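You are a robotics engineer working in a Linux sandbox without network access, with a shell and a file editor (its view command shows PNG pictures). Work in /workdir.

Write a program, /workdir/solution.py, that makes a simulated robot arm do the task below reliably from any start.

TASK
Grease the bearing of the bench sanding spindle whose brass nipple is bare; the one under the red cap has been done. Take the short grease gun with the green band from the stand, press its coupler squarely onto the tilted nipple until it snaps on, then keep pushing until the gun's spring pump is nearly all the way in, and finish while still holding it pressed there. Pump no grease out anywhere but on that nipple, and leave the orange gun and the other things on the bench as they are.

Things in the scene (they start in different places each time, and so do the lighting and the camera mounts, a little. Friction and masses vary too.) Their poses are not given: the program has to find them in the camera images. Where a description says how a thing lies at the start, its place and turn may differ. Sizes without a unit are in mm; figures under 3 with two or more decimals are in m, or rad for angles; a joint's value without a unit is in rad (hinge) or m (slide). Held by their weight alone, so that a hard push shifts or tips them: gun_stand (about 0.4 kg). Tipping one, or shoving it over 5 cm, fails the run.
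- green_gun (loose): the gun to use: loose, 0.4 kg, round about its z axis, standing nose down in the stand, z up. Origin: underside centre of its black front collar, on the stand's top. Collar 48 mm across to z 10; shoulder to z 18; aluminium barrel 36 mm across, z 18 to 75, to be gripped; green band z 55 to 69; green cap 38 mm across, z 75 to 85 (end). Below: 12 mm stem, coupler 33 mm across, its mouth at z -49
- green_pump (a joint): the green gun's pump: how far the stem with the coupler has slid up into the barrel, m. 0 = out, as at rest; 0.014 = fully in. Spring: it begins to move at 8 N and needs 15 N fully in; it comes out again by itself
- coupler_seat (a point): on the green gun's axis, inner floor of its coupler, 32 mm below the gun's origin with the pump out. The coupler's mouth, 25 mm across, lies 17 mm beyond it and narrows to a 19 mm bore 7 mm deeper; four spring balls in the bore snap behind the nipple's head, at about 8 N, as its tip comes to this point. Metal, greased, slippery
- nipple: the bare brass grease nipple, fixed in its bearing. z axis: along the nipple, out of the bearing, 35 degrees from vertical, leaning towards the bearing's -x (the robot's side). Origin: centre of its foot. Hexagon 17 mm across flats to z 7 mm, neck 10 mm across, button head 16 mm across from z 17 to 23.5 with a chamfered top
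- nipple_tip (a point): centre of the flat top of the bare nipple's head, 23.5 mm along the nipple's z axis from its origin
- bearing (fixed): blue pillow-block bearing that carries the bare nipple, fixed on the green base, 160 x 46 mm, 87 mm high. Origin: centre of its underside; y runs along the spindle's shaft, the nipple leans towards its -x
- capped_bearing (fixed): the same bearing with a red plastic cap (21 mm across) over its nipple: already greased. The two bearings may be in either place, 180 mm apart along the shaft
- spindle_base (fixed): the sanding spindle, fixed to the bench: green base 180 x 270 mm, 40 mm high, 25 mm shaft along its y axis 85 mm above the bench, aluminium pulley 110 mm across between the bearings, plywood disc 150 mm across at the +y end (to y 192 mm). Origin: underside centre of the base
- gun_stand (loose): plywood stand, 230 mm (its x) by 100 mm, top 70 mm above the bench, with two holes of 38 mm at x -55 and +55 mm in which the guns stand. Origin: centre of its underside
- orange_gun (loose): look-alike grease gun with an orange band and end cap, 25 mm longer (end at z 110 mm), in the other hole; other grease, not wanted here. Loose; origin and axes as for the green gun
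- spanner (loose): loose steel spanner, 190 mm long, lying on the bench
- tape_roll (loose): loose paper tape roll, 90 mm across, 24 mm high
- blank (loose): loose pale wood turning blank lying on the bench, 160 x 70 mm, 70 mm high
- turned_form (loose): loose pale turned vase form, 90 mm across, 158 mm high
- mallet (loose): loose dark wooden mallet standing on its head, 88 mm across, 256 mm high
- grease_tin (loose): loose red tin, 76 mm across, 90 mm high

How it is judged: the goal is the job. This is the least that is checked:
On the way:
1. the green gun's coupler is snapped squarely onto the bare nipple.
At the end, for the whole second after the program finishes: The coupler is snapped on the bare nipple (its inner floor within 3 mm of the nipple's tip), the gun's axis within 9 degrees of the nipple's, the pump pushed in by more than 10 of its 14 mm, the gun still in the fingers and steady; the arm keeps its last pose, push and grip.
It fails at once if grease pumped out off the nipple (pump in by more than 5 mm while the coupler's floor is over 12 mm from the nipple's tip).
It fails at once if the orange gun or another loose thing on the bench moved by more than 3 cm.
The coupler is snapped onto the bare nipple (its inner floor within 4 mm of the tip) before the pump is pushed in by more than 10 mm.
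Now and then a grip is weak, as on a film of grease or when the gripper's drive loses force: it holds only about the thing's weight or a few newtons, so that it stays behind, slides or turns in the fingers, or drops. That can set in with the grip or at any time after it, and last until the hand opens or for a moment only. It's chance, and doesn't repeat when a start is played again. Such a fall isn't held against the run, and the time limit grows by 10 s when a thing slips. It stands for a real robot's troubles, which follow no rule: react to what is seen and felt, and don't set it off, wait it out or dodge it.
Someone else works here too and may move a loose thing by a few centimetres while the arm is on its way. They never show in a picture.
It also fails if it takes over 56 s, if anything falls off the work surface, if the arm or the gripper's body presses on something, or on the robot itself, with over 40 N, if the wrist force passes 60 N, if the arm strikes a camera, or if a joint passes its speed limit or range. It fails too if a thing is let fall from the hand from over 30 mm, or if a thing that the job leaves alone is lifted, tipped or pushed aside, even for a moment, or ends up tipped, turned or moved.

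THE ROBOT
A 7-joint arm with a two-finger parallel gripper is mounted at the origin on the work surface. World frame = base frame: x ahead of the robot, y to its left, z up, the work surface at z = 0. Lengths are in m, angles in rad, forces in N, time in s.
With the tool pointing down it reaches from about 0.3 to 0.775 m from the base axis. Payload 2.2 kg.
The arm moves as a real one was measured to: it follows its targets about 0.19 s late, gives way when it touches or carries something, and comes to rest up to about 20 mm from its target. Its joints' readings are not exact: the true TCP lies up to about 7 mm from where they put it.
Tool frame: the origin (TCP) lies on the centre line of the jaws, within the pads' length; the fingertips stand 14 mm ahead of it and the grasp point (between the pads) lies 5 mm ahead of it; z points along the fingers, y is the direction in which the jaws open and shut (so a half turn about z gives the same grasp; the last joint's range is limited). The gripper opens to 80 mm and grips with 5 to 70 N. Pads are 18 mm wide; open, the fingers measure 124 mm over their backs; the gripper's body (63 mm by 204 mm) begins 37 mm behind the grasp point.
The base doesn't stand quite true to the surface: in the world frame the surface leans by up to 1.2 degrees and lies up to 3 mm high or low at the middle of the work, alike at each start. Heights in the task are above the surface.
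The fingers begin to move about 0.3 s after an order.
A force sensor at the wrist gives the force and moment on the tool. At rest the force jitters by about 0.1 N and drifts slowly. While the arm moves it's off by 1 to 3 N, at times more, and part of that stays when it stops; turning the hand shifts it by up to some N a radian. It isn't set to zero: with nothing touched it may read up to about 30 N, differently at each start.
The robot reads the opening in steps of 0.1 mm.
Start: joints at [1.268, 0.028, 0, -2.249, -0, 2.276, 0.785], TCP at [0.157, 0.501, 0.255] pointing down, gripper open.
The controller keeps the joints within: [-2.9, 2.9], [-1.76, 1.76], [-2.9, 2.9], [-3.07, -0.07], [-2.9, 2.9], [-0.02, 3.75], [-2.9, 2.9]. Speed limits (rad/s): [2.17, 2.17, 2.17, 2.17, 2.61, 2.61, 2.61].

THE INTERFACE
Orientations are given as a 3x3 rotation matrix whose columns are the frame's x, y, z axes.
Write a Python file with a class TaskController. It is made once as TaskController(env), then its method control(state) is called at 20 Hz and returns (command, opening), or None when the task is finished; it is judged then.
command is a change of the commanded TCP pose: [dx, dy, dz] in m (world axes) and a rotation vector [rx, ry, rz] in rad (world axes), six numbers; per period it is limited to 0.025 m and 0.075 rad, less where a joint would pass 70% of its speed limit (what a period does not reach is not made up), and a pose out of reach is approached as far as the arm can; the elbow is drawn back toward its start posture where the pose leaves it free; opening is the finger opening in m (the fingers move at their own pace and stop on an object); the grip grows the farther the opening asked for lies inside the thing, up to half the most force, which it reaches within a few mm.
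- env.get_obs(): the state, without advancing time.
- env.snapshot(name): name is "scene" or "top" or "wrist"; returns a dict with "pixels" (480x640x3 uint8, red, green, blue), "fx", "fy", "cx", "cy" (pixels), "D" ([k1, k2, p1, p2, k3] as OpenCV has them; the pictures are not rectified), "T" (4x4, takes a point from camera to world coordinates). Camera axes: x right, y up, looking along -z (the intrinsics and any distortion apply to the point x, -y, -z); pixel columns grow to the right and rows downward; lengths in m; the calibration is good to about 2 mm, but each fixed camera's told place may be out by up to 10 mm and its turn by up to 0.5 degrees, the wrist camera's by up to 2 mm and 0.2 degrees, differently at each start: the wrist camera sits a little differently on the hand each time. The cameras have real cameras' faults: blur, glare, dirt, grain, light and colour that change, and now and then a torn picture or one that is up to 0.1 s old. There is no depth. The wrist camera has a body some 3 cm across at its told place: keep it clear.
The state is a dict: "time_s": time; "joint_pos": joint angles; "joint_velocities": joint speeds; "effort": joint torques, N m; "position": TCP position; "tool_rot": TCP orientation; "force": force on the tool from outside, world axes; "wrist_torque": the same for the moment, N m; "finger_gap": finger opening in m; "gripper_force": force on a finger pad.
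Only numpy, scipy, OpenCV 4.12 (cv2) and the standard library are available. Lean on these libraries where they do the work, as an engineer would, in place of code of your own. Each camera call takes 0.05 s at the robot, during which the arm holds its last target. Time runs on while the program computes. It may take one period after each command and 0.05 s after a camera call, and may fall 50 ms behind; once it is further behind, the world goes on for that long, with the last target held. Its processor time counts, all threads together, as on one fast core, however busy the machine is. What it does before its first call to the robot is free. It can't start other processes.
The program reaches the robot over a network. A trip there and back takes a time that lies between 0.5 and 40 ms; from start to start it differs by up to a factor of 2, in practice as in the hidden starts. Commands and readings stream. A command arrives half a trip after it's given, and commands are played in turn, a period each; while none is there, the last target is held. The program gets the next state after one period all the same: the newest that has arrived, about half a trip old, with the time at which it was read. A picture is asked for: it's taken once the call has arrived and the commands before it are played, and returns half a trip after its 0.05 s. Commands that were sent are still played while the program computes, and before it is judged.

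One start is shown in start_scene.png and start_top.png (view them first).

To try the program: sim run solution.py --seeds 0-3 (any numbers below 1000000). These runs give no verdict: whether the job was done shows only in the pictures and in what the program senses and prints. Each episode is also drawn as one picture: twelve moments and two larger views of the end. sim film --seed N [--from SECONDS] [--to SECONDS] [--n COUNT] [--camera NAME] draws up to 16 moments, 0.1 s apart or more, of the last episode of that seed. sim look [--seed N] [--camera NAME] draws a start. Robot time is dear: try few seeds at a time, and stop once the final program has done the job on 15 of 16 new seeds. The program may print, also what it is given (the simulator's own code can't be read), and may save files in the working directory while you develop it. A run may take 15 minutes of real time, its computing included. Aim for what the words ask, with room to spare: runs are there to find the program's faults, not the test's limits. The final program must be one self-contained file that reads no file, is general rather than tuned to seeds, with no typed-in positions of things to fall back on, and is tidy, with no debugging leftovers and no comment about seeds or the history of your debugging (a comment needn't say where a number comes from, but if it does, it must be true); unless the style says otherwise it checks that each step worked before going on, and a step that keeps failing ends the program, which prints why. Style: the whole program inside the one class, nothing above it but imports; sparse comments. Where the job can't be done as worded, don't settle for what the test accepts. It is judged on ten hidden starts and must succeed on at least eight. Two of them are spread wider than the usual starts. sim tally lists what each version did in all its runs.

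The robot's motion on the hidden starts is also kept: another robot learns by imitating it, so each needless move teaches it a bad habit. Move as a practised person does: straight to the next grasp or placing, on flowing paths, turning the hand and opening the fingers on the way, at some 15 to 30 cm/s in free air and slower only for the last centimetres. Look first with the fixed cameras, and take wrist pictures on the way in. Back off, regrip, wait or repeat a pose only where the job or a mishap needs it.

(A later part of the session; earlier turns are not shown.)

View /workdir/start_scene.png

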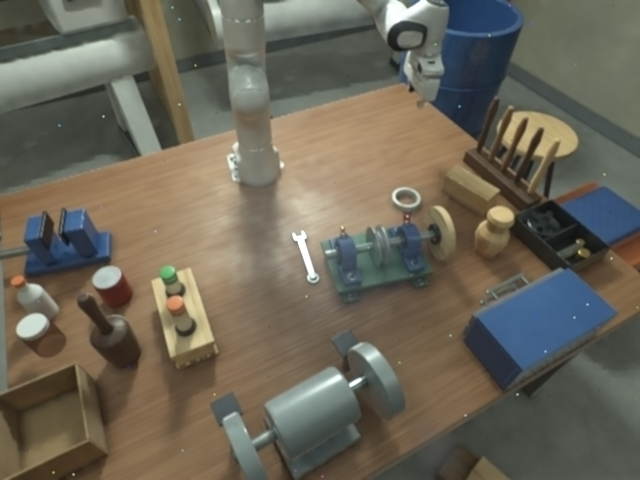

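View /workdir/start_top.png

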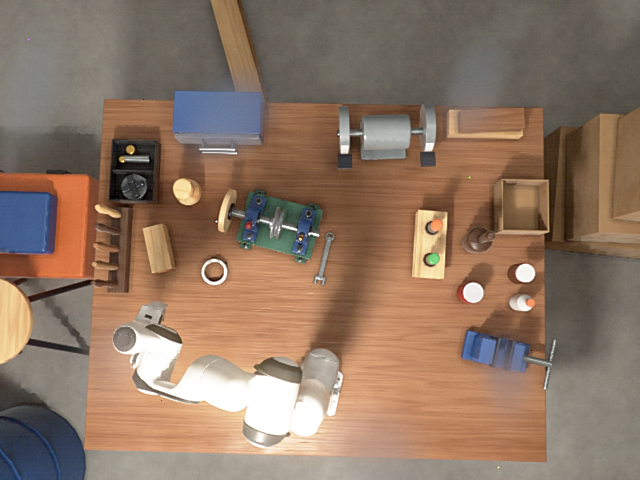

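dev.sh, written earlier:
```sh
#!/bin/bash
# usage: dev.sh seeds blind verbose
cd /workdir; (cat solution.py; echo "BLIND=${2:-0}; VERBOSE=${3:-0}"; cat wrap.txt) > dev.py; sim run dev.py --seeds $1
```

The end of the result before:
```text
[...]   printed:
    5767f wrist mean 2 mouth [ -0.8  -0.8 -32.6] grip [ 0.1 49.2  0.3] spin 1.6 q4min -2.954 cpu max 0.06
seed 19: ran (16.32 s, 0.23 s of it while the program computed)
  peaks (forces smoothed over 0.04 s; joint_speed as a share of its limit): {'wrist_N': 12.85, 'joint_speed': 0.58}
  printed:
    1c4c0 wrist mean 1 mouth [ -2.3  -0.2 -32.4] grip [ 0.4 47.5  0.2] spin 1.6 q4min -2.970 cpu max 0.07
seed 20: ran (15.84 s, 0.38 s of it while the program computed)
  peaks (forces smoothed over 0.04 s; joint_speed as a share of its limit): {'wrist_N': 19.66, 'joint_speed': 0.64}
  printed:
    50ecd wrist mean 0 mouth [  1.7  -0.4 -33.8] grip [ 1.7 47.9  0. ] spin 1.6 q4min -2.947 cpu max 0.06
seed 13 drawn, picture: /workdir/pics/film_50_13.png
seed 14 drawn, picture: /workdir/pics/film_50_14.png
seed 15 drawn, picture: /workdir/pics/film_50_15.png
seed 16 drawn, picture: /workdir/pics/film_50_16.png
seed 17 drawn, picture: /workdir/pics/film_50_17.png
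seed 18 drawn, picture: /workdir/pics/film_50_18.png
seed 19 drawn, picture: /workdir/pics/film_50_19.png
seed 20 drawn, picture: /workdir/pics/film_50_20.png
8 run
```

```bash
cd /workdir && cat -n solution.py | sed -n 1,460p
```

```bash
cd /workdir && cat -n solution.py | sed -n 460,900p; cat wrap.txt dev.sh show.py
```

```text
     1	import cv2
     2	import numpy as np
     3	from scipy.interpolate import BSpline
     4	from scipy.spatial.transform import Rotation
     5	
     6	
     7	class TaskController:
     8	    """Takes the green grease gun from its stand and presses it onto the bare nipple.
     9	
    10	    Rendered models are matched in the three cameras. One Kalman filter turns the matches into
    11	    the poses of the things and the errors of the cameras and joints, so the fixed cameras can
    12	    carry the job when the wrist picture is too dark. The steps are generators that yield one
    13	    reference pose of the TCP per period.
    14	    """
    15	
    16	    class Failed(Exception):
    17	        pass
    18	
    19	    class Slipped(Exception):
    20	        pass
    21	
    22	    DT = 0.05
    23	    UP = np.array([0.0, 0.0, 1.0])
    24	    DOWN = np.diag([1.0, -1.0, -1.0])
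    25	    LINKS = [(0, .333, 0), (0, 0, -1), (0, .316, 1), (.0825, 0, 1), (-.0825, .384, -1), (0, 0, 1), (.088, 0, 1)]
    26	    FRICTION = np.array([1.0, 0.85, 0.5, 1.35, 1.05, 0.85, 0.7])  # N m
    27	    JOINT_STIFFNESS = np.diag([48.0, 36, 60, 30, 42, 30, 12])
    28	    TOOL_STIFFNESS = np.diag([590.0, 590, 590, 17, 17, 17])
    29	    WINDUP = np.array([.006, .006, .006, .02, .02, .02])
    30	    JOINT_ERROR = [.001, .0035, .003, -.002, .0187, 0, -.0017]  # true angle less the reading, as calibrated
    31	    BENCH = np.array([-0.008, 0.013, 0.003])  # height of the surface: slope in x, slope in y, at the base
    32	    DISC = np.array([-0.0016, 0.0013, -0.2805])  # dark disc on the wrist, from the TCP, in the axes of link 6
    33	
    34	    NIPPLE_TILT = np.radians(35)
    35	    TIP = np.array([-0.0386, 0.09, 0.1424])  # of the nipple on the +y bearing, in the spindle's frame
    36	    GRASP_Z = 0.0495  # on the gun's axis; leaves the end cap just short of the palm
    37	    MOUTH = np.array([0.0, 0.0, -0.049])
    38	
    39	    # Layout of the filter's state. GRIP is the gun in the hand: offset, height of the grasp, pitch.
    40	    CAMERA = {"top": slice(0, 6), "scene": slice(6, 12), "wrist": slice(12, 18)}
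    41	    JOINTS, SPINDLE, GUN, GRIP = slice(18, 25), slice(25, 29), slice(29, 32), slice(32, 35)
    42	
    43	    BLUR = {"top": 0.5, "scene": 1.5, "wrist": 0.6}
    44	    WOOD, PALE, BLACK, STEEL = (150, 100, 68), (200, 180, 130), (12, 12, 12), (125, 122, 118)
    45	    GREEN, BLUE, BASE, BRASS, RED = (50, 140, 65), (45, 70, 130), (55, 100, 78), (170, 125, 50), (175, 45, 40)
    46	
    47	    def __init__(self, env):
    48	        cv2.setNumThreads(1)
    49	        self.env = env
    50	        self.x = np.zeros(35)
    51	        self.P = np.diag(np.r_[[.005] * 3, [.0035] * 3, [.005] * 3, [.0035] * 3, [.0012] * 3, [.002] * 3,
    52	                               [.002] * 7, [1.0] * 10] ** 2)
    53	        self.x[self.JOINTS] = self.JOINT_ERROR
    54	        self.first = {}
    55	        self.opening = 0.08
    56	        self.holding = self.coupled = self.blind = self.surprised = self.second_look = False
    57	        self.looks = 0
    58	        self.command_pose = None
    59	        self.build_models()
    60	        self.steps = self.job()
    61	
    62	    def control(self, state):
    63	        self.state = state
    64	        if self.command_pose is None:
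    65	            self.start_tracking()
    66	        try:
    67	            return self.track(*next(self.steps)), self.opening
    68	        except StopIteration:
    69	            return None
    70	        except self.Failed as why:
    71	            print(f"Stopped at {state['time_s']:.1f} s: {why}")
    72	            return None
    73	
    74	    # ---- the job ----
    75	
    76	    def job(self):
    77	        self.survey()
    78	        for _ in range(4):
    79	            try:
    80	                yield from self.reach_gun()
    81	                yield from self.grip()
    82	                yield from self.carry()
    83	                yield from self.couple()
    84	                return
    85	            except self.Slipped as why:
    86	                print(f"At {self.state['time_s']:.1f} s: {why}; gripping again")
    87	                yield from self.put_back()
    88	        raise self.Failed("the gun will not stay in the fingers")
    89	
    90	    def survey(self):
    91	        top, scene = self.shoot("top"), self.shoot("scene")
    92	        self.shoot("wrist")
    93	        self.first = {"top": top["pixels"], "scene": scene["pixels"]}
    94	        self.find_spindle(top)
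    95	        self.find_guns(top, scene)
    96	        self.see_disc(top)
    97	        self.see_bearings(top)
    98	        self.see_standing_gun(top)
    99	        self.see_bearings(scene)
   100	        self.find_orange(top, scene)
   101	        self.see_standing_gun(scene)
   102	        self.choose_bearing(top, scene)
   103	        self.plan_grasp(top, scene)
   104	
   105	    def reach_gun(self):
   106	        start, turn = self.ref
   107	        grasp = lambda: self.to_reading(self.x[self.GUN] + self.grasp_z * self.UP) - 0.005 * self.grasp_rot[:, 2]
   108	        if np.linalg.norm(start - grasp()) > 0.2:
   109	            middle = (start + grasp()) / 2
   110	            middle[:2] *= max(1.0, 0.46 / np.hypot(*middle[:2]))
   111	            middle[2] = 0.27
   112	            route = lambda: [start, middle] + [grasp() + h * self.UP for h in (0.16, 0.10, 0.05, 0.0)]
   113	        else:
   114	            route = lambda: [start] + [grasp() + h * self.UP for h in (0.06, 0.04, 0.0)]
   115	        looks, seen, tare = [0.4, 0.24, 0.19, 0.15, 0.12, 0.095, 0.075, 0.06, 0.047], 1.0, None
   116	        for point, done, left in self.glide(route, 0.28, 0.02, 1.4):
   117	            if looks and left < looks[0]:
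   118	                looks = [due for due in looks if due < left]
   119	                name = "top" if left > 0.3 else self.next_camera()
   120	                if name == "top":
   121	                    self.see_disc(self.shoot(name))
   122	                elif self.watch(name, self.see_standing_gun)[1]:
   123	                    seen = left
   124	            if left < 0.2:
   125	                self.opening = 0.072
   126	            if left < 0.03 and seen > 0.2:
   127	                raise self.Failed("the gun is not to be seen from close by")
   128	            tare = self.resting_force() if left > 0.012 else tare
   129	            if left < 0.05 and (self.force - tare)[2] > 4:
   130	                break
   131	            yield point, self.blend(turn, self.level() @ self.grasp_rot, done / max(done + left - 0.1, 0.01))
   132	        self.tare = tare
   133	
   134	    def grip(self):
   135	        self.opening = 0.02
   136	        point, rot = self.ref
   137	        for _ in range(40):
   138	            if (self.force - self.tare)[2] > 3:
   139	                point = point + 0.01 * self.DT * self.UP
   140	            yield point, rot
   141	            if self.state["gripper_force"] > 25:
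   142	                break
   143	        if not 0.033 < self.state["finger_gap"] < 0.039:
   144	            raise self.Slipped("the fingers did not close on the barrel")
   145	        self.attach_gun()
   146	
   147	    def carry(self):
   148	        turn = self.ref[1]
   149	        start = self.ref[0] + turn @ self.in_hand(self.MOUTH)
   150	        ground = self.state["position"][2]
   151	
   152	        def route():
   153	            tip, axes = self.nipple_pose()
   154	            # Come in a little to one side, so that the gun does not hide the nipple from the wrist camera.
   155	            aside = -axes @ self.about("z", self.spin)[:, 0]
   156	            return [start, start + 0.05 * self.UP, start + 0.13 * self.UP, np.r_[start[:2], 0.235]] + [
   157	                tip + axes[:, 2] * out + aside * side
   158	                for out, side in ((0.095, 0.035), (0.065, 0.018), (0.042, 0.012), (0.024, 0), (0.01, 0))]
   159	
   160	        lifts, looks = [0.012, 0.028, 0.12], [0.22, 0.16, 0.125, 0.10, 0.08, 0.065, 0.052, 0.041, 0.031, 0.022, 0.013]
   161	        for point, done, left in self.glide(route, 0.26, 0.02, 1.3, careful=0.05):
   162	            lifted = self.state["position"][2] - ground
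   163	            self.weight = min(4.0, 400 * done)
   164	            if lifts and lifted > lifts[0]:
   165	                lifts.pop(0)
   166	                self.watch("scene" if self.blind or len(lifts) == 1 else "wrist", self.see_held_gun, lifted < 0.1)
   167	                if lifted < 0.05 and self.slack() > 0.008:
   168	                    raise self.Slipped("the gun stayed behind")
   169	            elif looks and left < looks[0]:
   170	                looks = [due for due in looks if due < left]
   171	                self.look_at_work()
   172	            self.check_hold()
   173	            rot = self.blend(turn, self.press_rot(), (done - 0.08) / max(done + left - 0.15, 0.01))
   174	            yield self.hand_for(point, self.within_reach(point, rot))
   175	
   176	    def couple(self):
   177	        for _ in range(3):
   178	            if (yield from self.enter(self.nipple_pose, self.press_rot, 0.009, 6.5, self.look_at_work)):
   179	                if (yield from self.pump()):
   180	                    return
   181	            print(f"At {self.state['time_s']:.1f} s: the coupler is not on the nipple; aiming again")
   182	            yield from self.aim_again()
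   183	        raise self.Failed("the coupler does not go onto the nipple")
   184	
   185	    def enter(self, pose, rot, depth, limit, look):
   186	        """Feed the coupler along the -z axis of a pose until it is in; feel around if it lands on an edge."""
   187	        origin, axes = pose()
   188	        self.aim = axes.T @ (self.ref[0] + self.ref[1] @ self.in_hand(self.MOUTH) - origin)
   189	        self.tare = self.resting_force()
   190	        search, stalled, caught = None, 0, False
   191	        for tick in range(220):
   192	            self.check_hold()
   193	            origin, axes = pose()
   194	            load, mouth = self.contact(origin, axes)
   195	            if tick % 8 == 4 and search is None:
   196	                look()
   197	            if np.linalg.norm(mouth[:2]) > 0.015 and mouth[2] < 0.002:
   198	                return False
   199	            if mouth[2] < -depth - self.slack():
   200	                return True
   201	            if load[2] > 3 and self.pressing is None:
   202	                self.pressing, self.aim[2] = axes[:, 2], mouth[2] - 0.001
   203	            if search is None:
   204	                stalled = stalled + 1 if load[2] > limit - 1.5 else 0
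   205	                if stalled > 5:
   206	                    if caught and mouth[2] < -depth / 2:
   207	                        return True
   208	                    search = (self.aim[:2].copy(), mouth[2], 0.0)
   209	                self.yield_sideways(load)
   210	                self.feed(load, limit, 0.014 if abs(mouth[2]) < 0.005 else 0.022)
   211	            else:
   212	                centre, level, angle = search
   213	                radius = 0.002 + 0.0008 * angle
   214	                if radius > 0.011:
   215	                    return False
   216	                self.aim[:2] = centre + radius * np.array([np.cos(angle), np.sin(angle)]) * min(1.0, angle)
   217	                search = (centre, level, angle + min(0.018 / radius, 4.0) * self.DT)
   218	                # Only the wall of the opening can push this hard sideways on the slippery coupler.
   219	                caught = np.linalg.norm(load[:2]) > 3
   220	                if caught or mouth[2] < level - 0.003:
   221	                    self.aim[:2], search, stalled = mouth[:2] + 0.0007 * load[:2], None, 0
   222	                self.feed(load, 5.0, 0.01)
   223	            yield self.hand_for(origin + axes @ self.aim, self.within_reach(origin + axes @ mouth, rot()))
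   224	        return False
   225	
   226	    def pump(self):
   227	        """Push until the pump is about a millimetre from its stop, then see that it stays there."""
   228	        centre, seat, home, held = self.aim[:2].copy(), np.inf, False, 0
   229	        self.coupled = True
   230	        for tick in range(180):
   231	            self.check_hold()
   232	            tip, axes = self.nipple_pose()
   233	            load, mouth = self.contact(tip, axes)
   234	            self.pressing = axes[:, 2]
   235	            if (tick % 12 == 6 and load[2] < 11) or held == 4:
   236	                self.watch_gun()
   237	            if np.linalg.norm(mouth[:2]) > 0.014 or mouth[2] < -0.043 - self.slack():
   238	                return False
   239	            self.yield_sideways(load)
   240	            self.aim[:2] = np.clip(self.aim[:2], centre - 0.006, centre + 0.006)
   241	            # The stroke is the travel since the spring took the load, as far as the force bears that out.
   242	            depth = axes[:, 2] @ self.state["position"]
   243	            seat = depth if load[2] < 6 or tick == 0 else seat
   244	            stroke = 0.014 if load[2] > 17.5 else min(seat - depth, (load[2] - 7.5) / 500)
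   245	            if not home:
   246	                self.aim[2] -= np.interp(stroke, [0.004, 0.009], [0.024, 0.012]) * self.DT
   247	                home = stroke - 0.25 * axes[:, 2] @ self.J[:3] @ self.state["joint_velocities"] > 0.0138 and stroke > 0.007
   248	            elif load[2] > 25:
   249	                self.aim[2] += 0.004 * self.DT
   250	            along = -(self.state["tool_rot"] @ self.about("y", self.x[self.GRIP][2]))[:, 2] @ axes[:, 2]
   251	            held += home
   252	            if held > 7 and stroke < 0.012:
   253	                self.aim[2] -= 0.006 * self.DT
   254	                held = 7
   255	            if held > 14 and load[2] < 28 and mouth[2] < -0.022 and along > np.cos(np.radians(6)):
   256	                return True
   257	            yield self.hand_for(tip + axes @ self.aim, self.within_reach(tip + axes @ mouth, self.press_rot()))
   258	        return False
   259	
   260	    def aim_again(self):
   261	        yield from self.withdraw(*self.nipple_pose())
   262	        start = self.ref[0] + self.ref[1] @ self.in_hand(self.MOUTH)
   263	        self.loosen_grip_estimate()
   264	
   265	        def route():
   266	            tip, axes = self.nipple_pose()
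   267	            aside = -axes @ self.about("z", self.spin)[:, 0]
   268	            return [start] + [tip + axes[:, 2] * out + aside * side
   269	                              for out, side in ((0.07, 0.02), (0.042, 0.012), (0.024, 0), (0.01, 0))]
   270	
   271	        for tick, (point, _, _) in enumerate(self.glide(route, 0.06, 0.02, 1.0)):
   272	            if tick % 4 == 3:
   273	                self.look_at_work()
   274	            self.check_hold()
   275	            yield self.hand_for(point, self.within_reach(point, self.press_rot()))
   276	
   277	    def withdraw(self, origin, axes):
   278	        """Draw the coupler straight back out of contact."""
   279	        point, rot = self.ref
   280	        self.offset, self.coupled = self.free_offset.copy(), False
   281	        out = 0.02 - axes[:, 2] @ (point + rot @ self.in_hand(self.MOUTH) - origin)
   282	        for _ in range(int(out / 0.003)):
   283	            point = point + 0.003 * axes[:, 2]
   284	            self.pressing = axes[:, 2]
   285	            yield point, rot
   286	        self.pressing = None
   287	
   288	    def put_back(self):
   289	        """Stand the gun in its hole again and let go, which gives a fresh grip."""
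   290	        hole = lambda: (self.to_reading(self.smooth[self.GUN]), np.eye(3))
   291	        upright = lambda: self.level() @ self.grasp_rot @ self.about("y", self.grasp_pitch - self.smooth[self.GRIP][2])
   292	        look = lambda: self.watch_gun(True)
   293	        if self.holding and self.state["finger_gap"] > 0.03:
   294	            if self.pressing is not None:
   295	                yield from self.withdraw(*self.nipple_pose())
   296	            start, turn = self.ref[0] + self.ref[1] @ self.in_hand(self.MOUTH), self.ref[1]
   297	            if np.linalg.norm((start - hole()[0])[:2]) > 0.02:
   298	                route = lambda: [start, np.r_[start[:2], 0.22]] + [hole()[0] + h * self.UP for h in (0.17, 0.09, 0.012)]
   299	                for tick, (point, done, left) in enumerate(self.glide(route, 0.22, 0.02, 1.2)):
   300	                    if tick % 7 == 6:
   301	                        look()
   302	                    yield self.hand_for(point, self.blend(turn, upright(), done / max(done + left - 0.1, 0.01)))
   303	            self.held_pitch = None
   304	            if not (yield from self.enter(hole, upright, 0.006, 5.0, look)):
   305	                raise self.Failed("the gun does not go back into the stand")
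   306	            for _ in range(100):
   307	                load, mouth = self.contact(*hole())
   308	                if mouth[2] < -0.052 or (load[2] > 4.5 and mouth[2] < -0.04):
   309	                    break
   310	                self.yield_sideways(load)
   311	                self.feed(load, 9.0, 0.05, 0.006)
   312	                self.pressing = self.UP if load[2] > 2 else None
   313	                yield self.hand_for(hole()[0] + self.aim, upright())
   314	        self.holding, self.pressing, self.weight, self.opening = False, None, 0.0, 0.072
   315	        self.ref = (self.state["position"].copy(), self.ref[1])
   316	        for _ in range(30):
   317	            if self.state["finger_gap"] > 0.06:
   318	                break
   319	            yield self.ref
   320	        self.P[self.GUN, self.GUN] += np.diag([0.003, 0.003, 0]) ** 2
   321	
   322	    def contact(self, origin, axes):
   323	        return axes.T @ (self.force - self.tare), axes.T @ (self.mouth_pose()[0] - origin)
   324	
   325	    def feed(self, load, limit, speed, gain=0.0022):
   326	        """Advance until the force nears its limit; draw back only when it is well over."""
   327	        short = limit - load[2]
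   328	        if load[2] < 2:
   329	            self.aim[2] -= speed * self.DT
   330	        elif not -0.25 * limit < short < 0.08 * limit:
   331	            self.aim[2] -= np.clip(gain * short, -0.005, speed) * self.DT
   332	
   333	    def yield_sideways(self, load):
   334	        self.aim[:2] += np.clip(0.002 * (load[:2] - np.clip(load[:2], -1, 1)), -0.008, 0.008) * self.DT
   335	        if load[2] < 1 and self.pressing is None:
   336	            self.aim[:2] -= 0.1 * self.aim[:2] * (self.aim[2] > 0.002)
   337	
   338	    def resting_force(self):
   339	        return np.mean(self.forces[-8:], 0)
   340	
   341	    def slack(self):
   342	        """How far the gun could slide back before its end cap meets the palm."""
   343	        _, height, pitch = self.x[self.GRIP]
   344	        return max(0.0, (0.037 - 0.018 * abs(np.sin(pitch))) / np.cos(pitch) - (0.085 - height))
   345	
   346	    def check_hold(self):
   347	        if self.state["finger_gap"] < 0.03:
   348	            raise self.Slipped("the gun has left the fingers")
   349	        if self.held_pitch is not None and abs(self.x[self.GRIP][2] - self.held_pitch) > np.radians(20):
   350	            raise self.Slipped("the gun has turned in the fingers")
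   351	
   352	    # ---- poses ----
   353	
   354	    @staticmethod
   355	    def about(axis, angle):
   356	        return Rotation.from_euler(axis, angle).as_matrix()
   357	
   358	    @staticmethod
   359	    def blend(first, last, share):
   360	        s = np.clip(share, 0, 1)
   361	        return Rotation.from_rotvec(Rotation.from_matrix(last @ first.T).as_rotvec() * s * s * (3 - 2 * s)).as_matrix() @ first
   362	
   363	    def jacobian(self, q):
   364	        frame, axes, origins = np.eye(4), [], []
   365	        for (a, d, twist), c, s in zip(self.LINKS, np.cos(q), np.sin(q)):
   366	            k = 1 - abs(twist)
   367	            frame = frame @ [[c, -s, 0, a], [s * k, c * k, -twist, -d * twist], [s * twist, c * twist, k, d * k], [0, 0, 0, 1]]
   368	            axes.append(frame[:3, 2])
   369	            origins.append(frame[:3, 3])
   370	        return np.vstack([np.cross(axes, frame[:3, 3] + 0.2054 * frame[:3, 2] - origins).T, np.transpose(axes)])
   371	
   372	    def to_reading(self, point):
   373	        """Where the joint readings put the hand when it truly is at this point."""
   374	        error = self.J @ self.smooth[self.JOINTS]
   375	        return point - error[:3] - np.cross(error[3:], np.clip(point - self.state["position"], -0.15, 0.15))
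   376	
   377	    def level(self):
   378	        """The bench's axes as the joint readings have them."""
   379	        lean = np.array([self.BENCH[1], -self.BENCH[0], 0])
   380	        return Rotation.from_rotvec(lean - self.J[3:] @ self.smooth[self.JOINTS]).as_matrix()
   381	
   382	    def nipple_pose(self):
   383	        axes = self.level() @ self.about("z", self.smooth[self.SPINDLE][3]) @ self.about("y", -self.NIPPLE_TILT)
   384	        return self.to_reading(self.place("spindle", self.tip(self.side), self.smooth[None])[0, 0]), axes
   385	
   386	    def tip(self, side):
   387	        return self.TIP * [1, side, 1]
   388	
   389	    def in_hand(self, point):
   390	        return self.place("grip", point, self.smooth[None])[0, 0]
   391	
   392	    def mouth_pose(self):
   393	        rot = self.state["tool_rot"]
   394	        return self.state["position"] + rot @ self.in_hand(self.MOUTH), rot
   395	
   396	    def hand_for(self, mouth, rot):
   397	        return mouth - rot @ self.in_hand(self.MOUTH), rot
   398	
   399	    def press_rot(self):
   400	        return self.nipple_pose()[1] @ self.about("z", self.spin) @ self.DOWN @ self.about("y", -self.smooth[self.GRIP][2])
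   401	
   402	    def lean_needed(self, tcp, rot):
   403	        """How much more upright the hand must be to keep the elbow clear of its folded limit."""
   404	        arm = rot.T @ (tcp - 0.333 * self.UP) - 0.2054 * self.UP
   405	        return max(0.0, (0.225 - np.hypot(arm[2], np.hypot(*arm[:2]) - 0.088)) / 0.2)
   406	
   407	    def within_reach(self, mouth, rot):
   408	        return Rotation.from_rotvec(self.nipple_pose()[1][:, 1] * self.lean_needed(*self.hand_for(mouth, rot))).as_matrix() @ rot
   409	
   410	    def plan_grasp(self, top, scene):
   411	        """Jaws in the plane of the nipple's lean, where weight cannot turn the gun in them.
   412	
   413	        A nipple too near the base for that is served with the gun held at a slant instead.
   414	        """
   415	        tip, axes = self.nipple_pose()
   416	        lean = self.lean_needed(tip + 0.104 * axes[:, 2], axes @ self.DOWN)
   417	        self.spin, pitch = (np.pi / 2, 0.0) if lean < 0.08 else (0.0, min(lean - 0.04, 0.26))
   418	        posts = [(self.orange, 0.053)] + [(mallet, 0.06) for mallet in self.find_mallet(top, scene)]
   419	
   420	        def cost(yaw):
   421	            into = self.about("z", yaw)[:2, :2].T
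   422	            short = [0.06 - np.linalg.norm(into @ self.orange - [0.07 + 0.08 * pitch, 0])]
   423	            for centre, room in posts:
   424	                outside = np.abs(into @ centre - [0.07 * pitch, 0]) - [0.033, 0.102]
   425	                short.append(room - np.linalg.norm(np.maximum(outside, 0)) - min(outside.max(), 0))
   426	            return 2e4 * np.sum(np.maximum(short, 0) ** 2) + abs(yaw - self.x[self.SPINDLE][3] - self.spin)
   427	
   428	        yaw = min(np.radians(np.arange(-70, 81, 3)), key=cost)
   429	        self.grasp_rot = self.about("z", yaw) @ self.DOWN @ self.about("y", -pitch)
   430	        self.grasp_pitch, self.grasp_z = pitch, self.GRASP_Z + 0.018 * pitch
   431	
   432	    # ---- motion ----
   433	
   434	    def start_tracking(self):
   435	        self.ref = self.command_pose = self.lagged = (self.state["position"].copy(), self.state["tool_rot"].copy())
   436	        self.history = [(self.state["time_s"], self.ref)]
   437	        self.offset, self.boost, self.speed = np.zeros(6), np.zeros(6), np.zeros(6)
   438	        self.force, self.forces = self.state["force"].copy(), [self.state["force"]]
   439	        self.J = self.jacobian(self.state["joint_pos"])
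   440	        self.weight, self.pressing = 0.0, None
   441	        self.smooth = self.x.copy()
   442	
   443	    @staticmethod
   444	    def between(a, b):
   445	        return np.r_[b[0] - a[0], Rotation.from_matrix(b[1] @ a[1].T).as_rotvec()]
   446	
   447	    @staticmethod
   448	    def moved(pose, step):
   449	        return pose[0] + step[:3], Rotation.from_rotvec(step[3:]).as_matrix() @ pose[1]
   450	
   451	    def track(self, point, rot):
   452	        """Command that makes the soft, sticky arm follow the reference."""
   453	        state, now = self.state, self.state["time_s"]
   454	        self.force += 0.5 * (state["force"] - self.force)
   455	        self.forces = self.forces[-20:] + [state["force"]]
   456	        self.J = J = self.jacobian(state["joint_pos"])
   457	        self.smooth += 0.35 * (self.x - self.smooth)
   458	        elapsed = max(now - self.history[-1][0], self.DT)
   459	        self.history = self.history[-5:] + [(now, (point, rot))]
   460	        due = min(self.history, key=lambda entry: abs(now - 0.15 - entry[0]))[1]
```

```text
   460	        due = min(self.history, key=lambda entry: abs(now - 0.15 - entry[0]))[1]
   461	        self.lagged = self.moved(self.lagged, (1 - np.exp(-elapsed / 0.1)) * self.between(self.lagged, due))
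   462	        self.speed += 0.5 * (self.between(self.ref, (point, rot)) / elapsed - self.speed)
   463	        self.ref = (point, rot)
   464	        error = self.between((state["position"], state["tool_rot"]), self.lagged)
   465	        inverse = np.linalg.pinv(J)
   466	        give = J @ np.linalg.inv(J.T @ self.TOOL_STIFFNESS @ J + self.JOINT_STIFFNESS)
   467	        boost, speed = give @ (self.weight * J[2]), self.speed.copy()
   468	        if self.pressing is None:
   469	            self.free_offset = self.offset.copy()
   470	        else:
   471	            # The lead along a push is the arm's spring. It is laid the way that the arm bends, so the force stays axial.
   472	            lead, bend = error[:3] @ self.pressing, give @ J[:3].T @ self.pressing
   473	            boost += lead * (bend / (bend[:3] @ self.pressing) - np.r_[self.pressing, 0, 0, 0])
   474	            if self.coupled:
   475	                error[:3] = 0
   476	            else:
   477	                error[:3] -= lead * self.pressing
   478	                speed[:3] -= (speed[:3] @ self.pressing) * self.pressing
   479	        # Along a fast motion the error is mostly lag.
   480	        for part, fast in ((slice(0, 3), 0.04), (slice(3, 6), 0.1)):
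   481	            error[part] -= speed[part] * (error[part] @ speed[part]) / (speed[part] @ speed[part] + fast ** 2)
   482	        self.offset += 1.4 * np.clip(error, -self.WINDUP, self.WINDUP) * self.DT
   483	        sliding = np.tanh(inverse @ speed / 0.026)
   484	        boost += give @ (self.FRICTION * (sliding + 0.3 * np.tanh(inverse @ error / 0.009))) + 0.1 * error
   485	        self.boost += 0.55 * (boost - self.boost)
   486	        step = self.between(self.command_pose, self.moved(self.ref, self.offset + self.boost))
   487	        step /= max(1.0, np.linalg.norm(step[:3]) / 0.022, np.linalg.norm(step[3:]) / 0.06)
   488	        self.command_pose = self.moved(self.command_pose, step)
   489	        return step
   490	
   491	    def glide(self, route, top_speed, end_speed, braking, careful=0.0):
   492	        """Points along a spline whose control points may shift, with the lengths done and left."""
   493	        grid = np.linspace(0, 1, 200)
   494	        points = np.array(route())
   495	        basis = BSpline.design_matrix(grid, np.r_[0, 0, np.linspace(0, 1, len(points) - 1), 1, 1], 2)
   496	        u = speed = 0.0
   497	        while u < 1:
   498	            points += 0.35 * (route() - points)
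   499	            curve = basis @ points
   500	            length = np.r_[0, np.cumsum(np.linalg.norm(np.diff(curve, axis=0), axis=1))]
   501	            done = np.interp(u, grid, length)
   502	            left = length[-1] - done
   503	            period = np.clip(self.state["time_s"] - self.history[-1][0], self.DT, 2.2 * self.DT)
   504	            speed = min(top_speed, speed + 0.4 * period, end_speed + braking * left, 0.09 if done < careful else 1)
   505	            done += min(speed * period, 0.02, left + 1e-9)
   506	            u = np.interp(done, length, grid)
   507	            yield np.array([np.interp(u, grid, c) for c in curve.T]), done, length[-1] - done
   508	
   509	    # ---- models and filter ----
   510	
   511	    @staticmethod
   512	    def drum(r0, z0, z1, r1=None, sides=20):
   513	        a = np.arange(sides) * 2 * np.pi / sides
   514	        ring = np.c_[np.cos(a), np.sin(a), np.zeros(sides)]
   515	        return np.vstack([ring * r0 + [0, 0, z0], ring * (r0 if r1 is None else r1) + [0, 0, z1]]) / 1000
   516	
   517	    @staticmethod
   518	    def box(xs, ys, zs):
   519	        return np.array([(x, y, z) for x in xs for y in ys for z in zs]) / 1000
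   520	
   521	    def build_models(self):
   522	        """Each model is a list of convex parts: (layer, corners, colour). No colour: hides what is behind."""
   523	        drum, box = self.drum, self.box
   524	        metal, paint = (200, 140, 95), (22, 90, 26)
   525	        self.gun_model = [(2, p, c) for p, c in (
   526	            (drum(14.5, -49, -32), (138, 95, 57)), (drum(11, -32, -21), (104, 80, 60)), (drum(6, -21, 0), (74, 50, 36)),
   527	            (drum(24, 0, 10), self.BLACK), (drum(20, 10, 18, 18), (28, 28, 28)), (drum(18, 18, 55), (115, 92, 72)),
   528	            (drum(18.4, 55, 69), (40, 110, 50)), (drum(18, 69, 75), (100, 105, 85)), (drum(19, 75, 83), (40, 110, 50)),
   529	            (drum(19, 83, 85, 17), self.GREEN))]
   530	        self.close_gun_model = [(2, p, c) for p, c in (
   531	            (drum(24, 0, 10), self.BLACK), (drum(22, 10, 18, 18), self.BLACK), (drum(18, 18, 55), metal),
   532	            (drum(18.4, 55, 69), paint), (drum(18, 69, 75), metal), (drum(19, 75, 85), paint))]
   533	        self.stand_model = [(0, drum(50, -1, 0), self.PALE)] + self.gun_model[3:]
   534	        self.disc_model = [(1, np.vstack([drum(33.3, 0, 0), box((32, 32), (-17, 17), (11, 11)), [[.0364, 0, .016]]]), (60, 60, 60))]
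   535	        shaft = lambda p: p @ self.about("x", -np.pi / 2).T + [0, 0, 0.085]
   536	        parts = [(0, box((-90, 90), (-135, 135), (0, 40)), self.BASE), (2, shaft(drum(55, -14, 14)), self.STEEL),
   537	                 (2, shaft(drum(75, 174, 192)), (170, 145, 95))]
   538	        parts += [(2, shaft(drum(12.5, a, b)), self.STEEL) for a, b in ((-145, -109), (-71, -14), (14, 71), (109, 174))]
   539	        for y in (-90, 90):
   540	            parts += [(1, box((-80, 80), (y - 23, y + 23), (40, 54)), self.BLUE),
   541	                      (2, np.vstack([shaft(drum(42, y - 19, y + 19)), box((-50, 50), (y - 19, y + 19), (54, 60))]), self.BLUE)]
   542	            for x in (-1, 1):
   543	                parts += [(1.5, drum(12, 54, 56) + [x * 0.063, y / 1000, 0], (95, 95, 100)),
   544	                          (1.6, drum(8, 56, 63) + [x * 0.063, y / 1000, 0], (50, 50, 55)),
   545	                          (-1, box((90 * x, 112 * x), (y * 1.12 - 18, y * 1.12 + 18), (0, 7)), self.BASE)]
   546	        self.spindle_model = parts
   547	        self.nipple_parts = [(drum(9.8, -23.5, -16.5, sides=6), self.BRASS), (drum(5, -16.5, -6.5), self.BRASS),
   548	                             (drum(8, -6.5, -2.5), self.BRASS), (drum(8, -2.5, 0, 5), self.BRASS)]
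   549	        self.side = 1
   550	
   551	    def hand_model(self, gap):
   552	        return [(2, self.box((-33, 33), (-104, 104), (-100, -32)), None)] + [
   553	            (2, self.box((-10, 10), (500 * gap * s, (500 * gap + 17) * s), (-32, 14)), None) for s in (-1, 1)]
   554	
   555	    def on_bearing(self, parts, side):
   556	        return [(3, p @ self.about("y", -self.NIPPLE_TILT).T + self.tip(side), c) for p, c in parts]
   557	
   558	    def place(self, frame, points, X, shot=None):
   559	        """Points of a frame in the world (in the tool frame for "grip"), for each state in the rows of X."""
   560	        points = np.atleast_2d(points)[None]
   561	        x, y, z = points.transpose(2, 0, 1)
   562	        if frame == "stand":
   563	            return points + X[:, None, self.GUN]
   564	        if frame == "spindle":
   565	            pose = X[:, None, self.SPINDLE]
   566	            c, s = np.cos(pose[..., 3]), np.sin(pose[..., 3])
   567	            return np.stack([c * x - s * y, s * x + c * y, z + 0 * c], -1) + pose[..., :3]
   568	        if frame in ("grip", "held"):
   569	            offset, height, pitch = X[:, None, self.GRIP].transpose(2, 0, 1)
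   570	            c, s, ahead = np.cos(pitch), np.sin(pitch), height - z
   571	            points = np.stack([offset + c * x + s * ahead, 0 * c - y, 0.005 + c * ahead - s * x], -1)
   572	            if frame == "grip":
   573	                return points
   574	        error = (X[:, self.JOINTS] @ shot["J"].T)[:, None]
   575	        arm = points @ shot["rot"].T
   576	        return shot["tcp"] + arm + error[..., :3] + np.cross(error[..., 3:], arm)
   577	
   578	    def pixel(self, shot, world, X):
   579	        if shot["name"] == "wrist":
   580	            error = (X[:, self.JOINTS] @ shot["J"].T)[:, None]
   581	            world = world - error[..., :3] - np.cross(error[..., 3:], world - shot["tcp"])
   582	        error = X[:, None, self.CAMERA[shot["name"]]]
   583	        q = (world - shot["T"][:3, 3]) @ shot["T"][:3, :3]
   584	        q = (q - error[..., :3] - np.cross(error[..., 3:], q)) * [1, -1, -1]
   585	        flat = np.clip(q[..., :2] / np.maximum(q[..., 2:], 0.02), -1.2, 1.2)
   586	        rays = np.concatenate([flat, np.ones_like(flat[..., :1])], -1)
   587	        return cv2.projectPoints(rays.reshape(-1, 3), np.zeros(3), np.zeros(3), shot["K"], shot["D"])[0].reshape(flat.shape)
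   588	
   589	    def linearise(self, function):
   590	        values = function(self.x + np.vstack([np.zeros(len(self.x)), 1e-5 * np.eye(len(self.x))]))
   591	        return values[0], (values[1:] - values[0]).T / 1e-5
   592	
   593	    def fuse(self, miss, H, noise):
   594	        gain = np.linalg.solve(H @ self.P @ H.T + noise, H @ self.P).T
   595	        self.x += gain @ miss
   596	        self.P -= gain @ H @ self.P
   597	        self.P = (self.P + self.P.T) / 2
   598	
   599	    def reset(self, block, value, spread):
   600	        self.x[block] = self.smooth[block] = value
   601	        self.P[block, :] = self.P[:, block] = 0
   602	        self.P[block, block] = np.diag(np.square(spread))
   603	
   604	    def attach_gun(self):
   605	        hand = {"tcp": self.state["position"], "rot": self.state["tool_rot"], "J": self.J}
   606	        up = hand["rot"].T @ self.level()[:, 2]
   607	        self.reset(self.GRIP, [0, self.grasp_z, np.arctan2(-up[0], -up[2])], [0.02, 0.02, 0.008])
   608	        centre = self.grasp_z * self.UP
   609	        miss, H = self.linearise(lambda X: (self.place("held", centre, X, hand) - self.place("stand", centre, X))[:, 0]
   610	                                 @ hand["rot"][:, [0, 2]])
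   611	        self.fuse(-miss, H, np.diag([0.001, 0.0007]) ** 2)
   612	        self.smooth = self.x.copy()
   613	        self.holding, self.held_pitch = True, self.x[self.GRIP][2]
   614	
   615	    def loosen_grip_estimate(self):
   616	        self.P[self.GRIP, self.GRIP] += np.diag([0.001, 0.005, 0.08]) ** 2
   617	
   618	    # ---- seeing ----
   619	
   620	    def shoot(self, name):
   621	        before = self.env.get_obs()
   622	        shot = dict(self.env.snapshot(name), name=name)
   623	        after = self.env.get_obs()
   624	        poses = [(s["position"], s["tool_rot"]) for s in (before, after)]
   625	        span = max(after["time_s"] - before["time_s"], self.DT)
   626	        shot["speed"] = self.between(*poses) / span
   627	        shot["tcp"], shot["rot"] = self.moved(poses[1], -self.DT * shot["speed"])
   628	        shot["J"], shot["q7"] = self.jacobian(after["joint_pos"]), after["joint_pos"][6]
   629	        shot["K"] = np.array([[shot["fx"], 0, shot["cx"]], [0, shot["fy"], shot["cy"]], [0, 0, 1]])
   630	        shot["D"] = np.asarray(shot["D"], float)
   631	        if name == "wrist":
   632	            self.blind = shot["pixels"][::8, ::8].mean() < 4
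   633	        return shot
   634	
   635	    def next_camera(self):
   636	        self.looks += 1
   637	        return ("scene", "top")[self.looks % 2] if self.blind else ("wrist", "scene", "wrist", "top")[self.looks % 4]
   638	
   639	    def watch(self, name, see, *details):
   640	        for self.second_look in (False, True):
   641	            self.surprised = False
   642	            shot = self.shoot(name)
   643	            found = see(shot, *details)
   644	            if not self.surprised:
   645	                break
   646	        self.second_look = False
   647	        return shot, found
   648	
   649	    def watch_gun(self, over_stand=False):
   650	        self.watch("scene" if self.blind else "wrist", self.see_held_gun, over_stand)
   651	
   652	    def look_at_work(self):
   653	        shot, _ = self.watch(self.next_camera(), self.see_held_gun)
   654	        if shot["name"] == "wrist":
   655	            self.see_nipple(shot)
   656	        elif shot["name"] == "top":
   657	            self.see_disc(shot)
   658	
   659	    @staticmethod
   660	    def tones(image):
   661	        """Warmth, greenness and brightness, in a form that exposure hardly changes."""
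   662	        r, g, b = cv2.split(image + 8)
   663	        total = r + g + b
   664	        return cv2.merge([(r - b) / total, 2 * (g - (r + b) / 2) / total, 0.25 * cv2.log(total)])
   665	
   666	    def render(self, shot, parts, corner, size, shrink):
   667	        """Colours, cover and hidden area of the parts (world corners) in a square window of the picture."""
   668	        pixels = self.pixel(shot, np.vstack([p for _, p, _ in parts])[None], self.x[None])[0]
   669	        pixels = np.round(((pixels - corner) / shrink * 4 + 1.5) * 16).astype(np.int32)
   670	        outlines = np.split(pixels, np.cumsum([len(p) for _, p, _ in parts])[:-1])
   671	        order = [(layer, -np.linalg.norm(p.mean(0) - shot["T"][:3, 3])) for layer, p, _ in parts]
   672	        canvas = np.zeros((4 * size, 4 * size, 4), np.uint8)
   673	        hidden = np.zeros((4 * size, 4 * size), np.uint8)
   674	        for i in sorted(range(len(parts)), key=order.__getitem__):
   675	            hull, colour = cv2.convexHull(outlines[i]), parts[i][2]
   676	            if colour is None:
   677	                cv2.fillConvexPoly(hidden, hull, 255, shift=4)
   678	            else:
   679	                cv2.fillConvexPoly(canvas, hull, (*colour, 255), shift=4)
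   680	        canvas, hidden = (cv2.resize(a, (size, size), interpolation=cv2.INTER_AREA) for a in (canvas, hidden))
   681	        return canvas[..., :3].astype(np.float32), canvas[..., 3].astype(np.float32) / 255, hidden > 0
   682	
   683	    def match(self, shot, parts, anchor, centre, radius, reach, backdrop, detail=36):
   684	        """Scores of the rendered parts for shifts around their expected place, and a shift's size in pixels.
   685	
   686	        The backdrop is a colour, "before" (the camera's first picture) or "inside" (left out of the match).
   687	        """
   688	        half = radius * shot["fx"] / np.linalg.norm(anchor - shot["T"][:3, 3])
   689	        shrink = max(1, int(np.ceil(half / detail)))
   690	        n, m, pad = int(half / shrink) + 1, int(np.clip(reach / shrink, 3, 70)), 5
   691	        middle = np.round(centre) + (shrink + 1) % 2 / 2
   692	
   693	        def window(image, k):
   694	            patch = cv2.getRectSubPix(image, ((2 * k + 1) * shrink,) * 2, tuple(middle))
   695	            return cv2.resize(patch.astype(np.float32), (2 * k + 1,) * 2, interpolation=cv2.INTER_AREA)
   696	
   697	        def edges(image):
   698	            tones = self.tones(cv2.GaussianBlur(image.astype(np.float32), (0, 0), 0.7))
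< truncated lines 240-274 >
...  world = self.place(frame, anchor, now, shot)
   734	        scale = shot["fx"] / np.linalg.norm(world - shot["T"][:3, 3])
   735	        if np.any(np.abs(centre - [320, 240]) > np.array([320, 240]) - 0.6 * radius * scale):
   736	            return False
   737	        # A picture may be stale, so it says little along the way that the point moves in it.
   738	        moving = (frame in ("held", "tool")) - (shot["name"] == "wrist")
   739	        drift = moving * 0.04 * (shot["speed"][:3] + np.cross(shot["speed"][3:], world - shot["tcp"]))
   740	        drift = self.pixel(shot, world + drift, now)[0, 0] - centre
   741	        noise = np.eye(2) * ((error * scale) ** 2 + 0.3 ** 2) + np.outer(drift, drift)
   742	        spread = H @ self.P @ H.T + noise
   743	        parts = self.in_world(shot, [(frame, model), *extra])
   744	        reach = 4 * np.sqrt(np.linalg.eigvalsh(spread)[1]) + 2 + roam * scale
   745	        scores, shrink = self.match(shot, parts, world[0, 0], centre, radius, reach, backdrop)
   746	        _, score, _, (j, i) = cv2.minMaxLoc(scores)
   747	        self.report(shot, frame, anchor, score)
   748	        self.score = score
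   749	        if score < least or min(i, j) == 0 or max(i, j) == len(scores) - 1:
   750	            return False
   751	        slope = np.array([scores[i, j + 1] - scores[i, j - 1], scores[i + 1, j] - scores[i - 1, j]]) / 2
   752	        twist = (scores[i + 1, j + 1] + scores[i - 1, j - 1] - scores[i + 1, j - 1] - scores[i - 1, j + 1]) / 4
   753	        curve = -np.array([[scores[i, j + 1] + scores[i, j - 1] - 2 * score, twist],
   754	                           [twist, scores[i + 1, j] + scores[i - 1, j] - 2 * score]], float)
   755	        if np.linalg.eigvalsh(curve)[0] < 1e-3:
   756	            return False
   757	        miss = (np.array([j, i]) - len(scores) // 2 + np.clip(np.linalg.solve(curve, slope), -1, 1)) * shrink
   758	        noise += 0.05 * (1 - score) * shrink ** 2 * np.linalg.inv(curve)
   759	        surprise = miss @ np.linalg.solve(H @ self.P @ H.T + noise, miss)
   760	        self.report(shot, frame, anchor, score, miss / scale, surprise)
   761	        if surprise > 14:
   762	            # A thing that is not where it should be is believed only when a second picture agrees.
   763	            believed, self.surprised = self.second_look, bool(roam) and score > least + 0.05
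   764	            if not (believed and self.surprised):
   765	                return False
   766	            if frame == "held":
   767	                self.loosen_grip_estimate()
   768	            else:
   769	                self.P[self.GUN, self.GUN] += np.diag([roam, roam, 0]) ** 2
   770	        self.fuse(miss, H, noise)
   771	        return True
   772	
   773	    def report(self, *a):
   774	        pass
   775	
   776	    def see_disc(self, shot):
   777	        turn = self.about("z", np.pi / 4 - shot["q7"])
   778	        model = [(layer, (p + self.DISC) @ turn.T, c) for layer, p, c in self.disc_model]
   779	        return self.observe(shot, "tool", model, turn @ self.DISC, 0.04, (190, 190, 190), 0.55, 0.001)
   780	
   781	    def see_bearings(self, shot):
   782	        return [self.observe(shot, "spindle", self.spindle_model, [0, 0.09 * side, 0.07], 0.11, self.WOOD, 0.3, 0.001)
   783	                for side in (-1, 1)]
   784	
   785	    def see_standing_gun(self, shot):
   786	        hand = [("tool", self.hand_model(self.state["finger_gap"]))]
   787	        if shot["name"] == "scene":
   788	            return self.observe(shot, "stand", self.stand_model, [0, 0, 0.045], 0.065, self.WOOD, 0.35, 0.001, 0.05, hand)
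   789	        return self.observe(shot, "stand", self.stand_model, [0, 0, 0.08], 0.034, self.WOOD, 0.4, 0.001, 0.05)
   790	
   791	    def see_held_gun(self, shot, over_stand=False):
   792	        self.P[self.GRIP, self.GRIP] += np.diag([0.0001, 0.0002, 0.002]) ** 2
   793	        if shot["name"] == "wrist":
   794	            # Only the edges within the gun's outline count: what lies behind it keeps changing.
   795	            return [self.observe(shot, "held", self.close_gun_model, anchor, radius, "inside", 0.45, 0.0007, 0.025)
   796	                    for anchor, radius in (([0.018, 0, 0.018], 0.017), ([0.018, 0, 0.065], 0.012))]
   797	        whole = not over_stand and not self.coupled
   798	        model, backdrop = self.gun_model[0 if whole else 3:], self.PALE if over_stand else "before"
   799	        hand = [("tool", self.hand_model(0.038))]
   800	        if shot["name"] == "top":
   801	            if self.spin == 0:
   802	                self.observe(shot, "held", model, [0, 0, -0.005], 0.045, backdrop, 0.5, 0.001, 0.0, hand)
   803	            return
   804	        collar = lambda least: self.observe(shot, "held", model, [0, 0, 0.006], 0.036, backdrop, least, 0.0008, 0.02, hand)
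   805	        found = collar(0.45)
   806	        if not found and not self.surprised and self.score > 0:
   807	            pitch, least = self.x[self.GRIP][2], max(0.55, self.score + 0.15)
   808	            for turn in (-0.3, 0.3, -0.6, 0.6, 0):
   809	                self.x[self.GRIP][2] = pitch + turn
   810	                if turn and collar(least):
   811	                    self.loosen_grip_estimate()
   812	                    break
   813	        if whole:
   814	            self.observe(shot, "held", model, [0, 0, -0.032], 0.027, backdrop, 0.45, 0.0012, 0.0, hand)
   815	
   816	    def see_nipple(self, shot):
   817	        cover = [("held", [(2, self.drum(16.5, -49, -30), None), (2, self.drum(25, 0, 85), None)])]
   818	        return self.observe(shot, "spindle", self.on_bearing(self.nipple_parts, self.side), self.tip(self.side),
   819	                            0.016, self.BLUE, 0.45, 0.0006, extra=cover)
   820	
   821	    def sample(self, shot, points, blur=0.8):
   822	        """Mean colour shares (red, green, blue) and brightness of the picture at world points."""
   823	        if "soft" not in shot:
   824	            shot["soft"] = cv2.GaussianBlur(shot["pixels"], (0, 0), blur).astype(np.float32) + 8
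   825	        q = (points - shot["T"][:3, 3]) @ shot["T"][:3, :3] * [1, -1, -1]
   826	        flat = q[..., :2] / q[..., 2:]
   827	        r2 = np.sum(flat ** 2, -1, keepdims=True)
   828	        where = flat * (1 + r2 * (shot["D"][0] + r2 * shot["D"][1])) * [shot["fx"], shot["fy"]] + [shot["cx"], shot["cy"]]
   829	        colour = cv2.remap(shot["soft"], where.astype(np.float32), None, cv2.INTER_LINEAR, borderMode=cv2.BORDER_REPLICATE)
   830	        total = colour.sum(2)
   831	        return (*cv2.split(colour / total[..., None]), total)
   832	
   833	    @staticmethod
   834	    def plane(step, z):
   835	        x, y = np.mgrid[0.15:0.95:step, -0.65:0.65:step]
   836	        return np.dstack([x, y, np.full_like(x, z)])
   837	
   838	    def find_spindle(self, top):
   839	        step, n = 0.008, 22
   840	        grid = self.plane(step, 0.05)
   841	        r, g, b, _ = self.sample(top, grid)
   842	        colours = cv2.merge([np.clip(g - r, -0.06, 0.04), np.clip(b - g, -0.04, 0.04)])
   843	        x, y = np.mgrid[-n:n + 1, -n:n + 1] * step
   844	        found = []
   845	        for yaw in np.radians(np.arange(-60, 61, 4)):
   846	            across, along = np.abs(x * np.cos(yaw) + y * np.sin(yaw)), np.abs(y * np.cos(yaw) - x * np.sin(yaw))
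   847	            template = np.dstack([(across < 0.09) & (along < 0.135), (across < 0.08) & (np.abs(along - 0.09) < 0.023)])
   848	            _, score, _, (j, i) = cv2.minMaxLoc(cv2.matchTemplate(colours, template.astype(np.float32), cv2.TM_CCOEFF_NORMED))
   849	            x0, y0 = grid[i + n, j + n, :2]
   850	            found.append((score, x0, y0, self.BENCH @ [x0, y0, 1], yaw))
   851	        if max(found)[0] < 0.5:
   852	            raise self.Failed("the spindle is not to be seen")
   853	        self.reset(self.SPINDLE, max(found)[1:], [0.015, 0.015, 0.0012, 0.04])
   854	
   855	    def find_guns(self, top, scene):
   856	        grid = self.plane(0.005, 0.15)
   857	        evidence = 0
   858	        for shot in (top, scene):
   859	            r, g, b, _ = self.sample(shot, grid)
   860	            green = np.clip(g - np.maximum(r, b), 0, 0.1)
   861	            blobs = np.maximum(cv2.GaussianBlur(green, (0, 0), 2) - 2 * cv2.GaussianBlur(green, (0, 0), 7), 0)
   862	            evidence = evidence + (blobs if shot is top else cv2.dilate(blobs, np.ones((13, 13))))
   863	        evidence[np.linalg.norm(grid[..., :2] - self.x[self.SPINDLE][:2], axis=2) < 0.16] = 0
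   864	        if evidence.max() < 0.02:
   865	            raise self.Failed("the green gun is not to be seen")
   866	        gun = grid[np.unravel_index(evidence.argmax(), evidence.shape)]
   867	        self.reset(self.GUN, [gun[0], gun[1], 0.07 + self.BENCH @ [gun[0], gun[1], 1]], [0.015, 0.015, 0.0012])
   868	
   869	    def choose_bearing(self, top, scene):
   870	        """The bare nipple is the one at which the two fixed cameras see less red."""
   871	        redness = {}
   872	        for side in (-1, 1):
   873	            centre = self.place("spindle", self.tip(side) - 0.006 * self.UP, self.x[None])
   874	            redness[side] = 0
   875	            for shot, weight in ((top, 1.0), (scene, 0.5)):
   876	                patch = cv2.getRectSubPix(shot["soft"], (7, 7), tuple(self.pixel(shot, centre, self.x[None])[0, 0]))
   877	                r, g, b = cv2.split(patch)
   878	                redness[side] += weight * np.sort((r - g - np.maximum(g - b, 0)) / (r + g + b), axis=None)[-10:].mean()
   879	        self.side = min(redness, key=redness.get)
   880	        self.redness = redness
   881	
   882	    def find_orange(self, top, scene):
   883	        angles = np.radians(np.arange(0, 360, 3))
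   884	        ways = np.c_[np.cos(angles), np.sin(angles), 0 * angles]
   885	        score = 0
   886	        for shot in (top, scene):
   887	            def at(along, across, z):
   888	                points = self.x[self.GUN] + along * ways + across * np.cross(self.UP, ways) + z * self.UP
   889	                where = self.pixel(shot, points[None], self.x[None]).astype(np.float32)
   890	                colour = cv2.remap(shot["soft"], where, None, cv2.INTER_LINEAR)[0]
   891	                return (colour[:, 0] - colour[:, 1]) / colour.sum(1)
   892	            board = np.mean([at(a, c, 0) for a in (0.06, 0.1, 0.15) for c in (-0.038, 0.038)], 0)
   893	            score = score + at(0.11, 0, 0.107) - 2 * board
   894	        self.orange = 0.11 * ways[np.argmax(score), :2]
   895	        self.model_stand()
   896	
   897	    def model_stand(self):
   898	        turn = self.about("z", np.arctan2(self.orange[1], self.orange[0]))
   899	        other = [(self.drum(24, 0, 10), self.BLACK), (self.drum(22, 10, 18, 18), self.BLACK),
   900	                 (self.drum(18, 18, 80), (150, 135, 105)), (self.drum(19, 80, 110), (205, 110, 60))]


import pickle, time, traceback, hashlib
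_Base = TaskController
class TaskController(_Base):
    def __init__(s, env):
        super().__init__(env); s.log=[]; s.ev=[]; s.shots=[]; s.out=[]; s.cpu=0
    def report(s, shot, frame, anchor, score, miss=None, sur=None):
        if miss is None: s.out.append(f"{s.state['time_s']:.1f} {shot['name'][0]}{frame[:2]} {score:.2f}")
        else: s.out[-1]+=f" ({miss[0]*1000:.1f},{miss[1]*1000:.1f}) {sur:.0f}"
    def observe(s, shot, frame, model, anchor, *a, **k):
        s.ctx=(shot,frame,anchor); r=super().observe(shot,frame,model,anchor,*a,**k); s.ctx=None; return r
    ctx=None
    def fuse(s, miss, H, noise):
        if s.ctx:
            sh,fr,an=s.ctx; z=s.pixel(sh,s.place(fr,an,s.x[None],sh),s.x[None])[0,0]+miss
            s.ev.append(({k:v for k,v in sh.items() if k not in('pixels','soft')},fr,np.array(an,float),z,noise.copy(),len(s.log)))
        super().fuse(miss,H,noise)
    def shoot(s, name):
        sh=super().shoot(name)
        if name=='wrist' and BLIND: s.real=dict(sh); sh['pixels']=sh['pixels']*0; s.blind=True
        s.shots.append(dict(s.real if name=='wrist' and BLIND else sh,t=s.state['time_s'],x=s.x.copy(),P=s.P.copy(),phase=s.phase(),k=len(s.log))); return sh
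    def phase(s):
        g=s.steps; n=[]
        while g is not None and hasattr(g,'gi_code'): n.append(g.gi_code.co_name); g=g.gi_yieldfrom
        if len(n)==1: n=[f.name for f in traceback.extract_stack() if f.name in('survey','reach_gun','grip','carry','enter','pump','aim_again','put_back')] or n
        return n[-1]
    def control(s, st):
        t=time.process_time()
        try: r=super().control(st)
        except Exception: traceback.print_exc(); r=None
        s.log.append(dict(st,ref=s.ref,cmd=s.command_pose,lag=s.lagged,offset=s.offset.copy(),x=s.x.copy(),phase=s.phase(),cpu=time.process_time()-t,opening=s.opening,
            mouth=(s.nipple_pose()[1].T@(s.mouth_pose()[0]-s.nipple_pose()[0])),axes=s.nipple_pose()[1]))
        if r is None or st['time_s']>55 or np.linalg.norm(st['force']-s.log[0]['force'])>48:
            tag=hashlib.md5(s.shots[0]['T'].tobytes()).hexdigest()[:5]+('b' if BLIND else '')
            try:
                for n in('wrist','scene'): s.shoot(n)
            except Exception: pass
            for sh in s.shots: sh.pop('soft',None)
            pickle.dump(dict(log=s.log,shots=s.shots[:60],side=s.side,orange=s.orange,spin=s.spin,grasp_z=s.grasp_z,grasp_pitch=s.grasp_pitch,out=s.out,ev=s.ev),open(f'/workdir/d/run_{tag}.pkl','wb'))
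            m=s.log[-1]['mouth']*1000
            print(tag,'wrist mean %.0f'%np.mean([x['pixels'].mean() for x in s.shots if x['name']=='wrist'] or [0]),'mouth',m.round(1),'grip',(s.x[s.GRIP]*[1e3,1e3,57.3]).round(1),'spin %.1f'%s.spin,'q4min %.3f'%min(l['joint_pos'][3] for l in s.log),'cpu max %.2f'%max(l['cpu'] for l in s.log[1:]or s.log))
            if VERBOSE: print(' | '.join(s.out))
            return None
        return r
#!/bin/bash
# usage: dev.sh seeds blind verbose
cd /workdir; (cat solution.py; echo "BLIND=${2:-0}; VERBOSE=${3:-0}"; cat wrap.txt) > dev.py; sim run dev.py --seeds $1
import pickle,sys,numpy as np
from scipy.spatial.transform import Rotation as Rot
np.set_printoptions(precision=1,suppress=True,linewidth=220,floatmode='fixed')
d=pickle.load(open(f'd/run_{sys.argv[1]}.pkl','rb'));a,b,k=[float(v) for v in sys.argv[2:5]]
f0=d['log'][0]['force'];L=d['log']
for i in range(1,len(L),int(k)):
    l=L[i]
    if a<=l['time_s']<=b:
        v=np.linalg.norm(l['position']-L[i-1]['position'])/max(l['time_s']-L[i-1]['time_s'],.01)
        print(f"{l['time_s']:.2f} {l['phase'][:5]} v{v*100:.0f}",l['position']*1000,'e',(l['position']-l['lag'][0])*1000,np.degrees(Rot.from_matrix(l['tool_rot']@l['lag'][1].T).as_rotvec()),'F',(l['axes'].T if l['phase'] in('enter','pump') else np.eye(3))@(l['force']-f0),'m',l['mouth']*1000,f"g{l['finger_gap']*1000:.1f} {l['gripper_force']:.0f}")
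```

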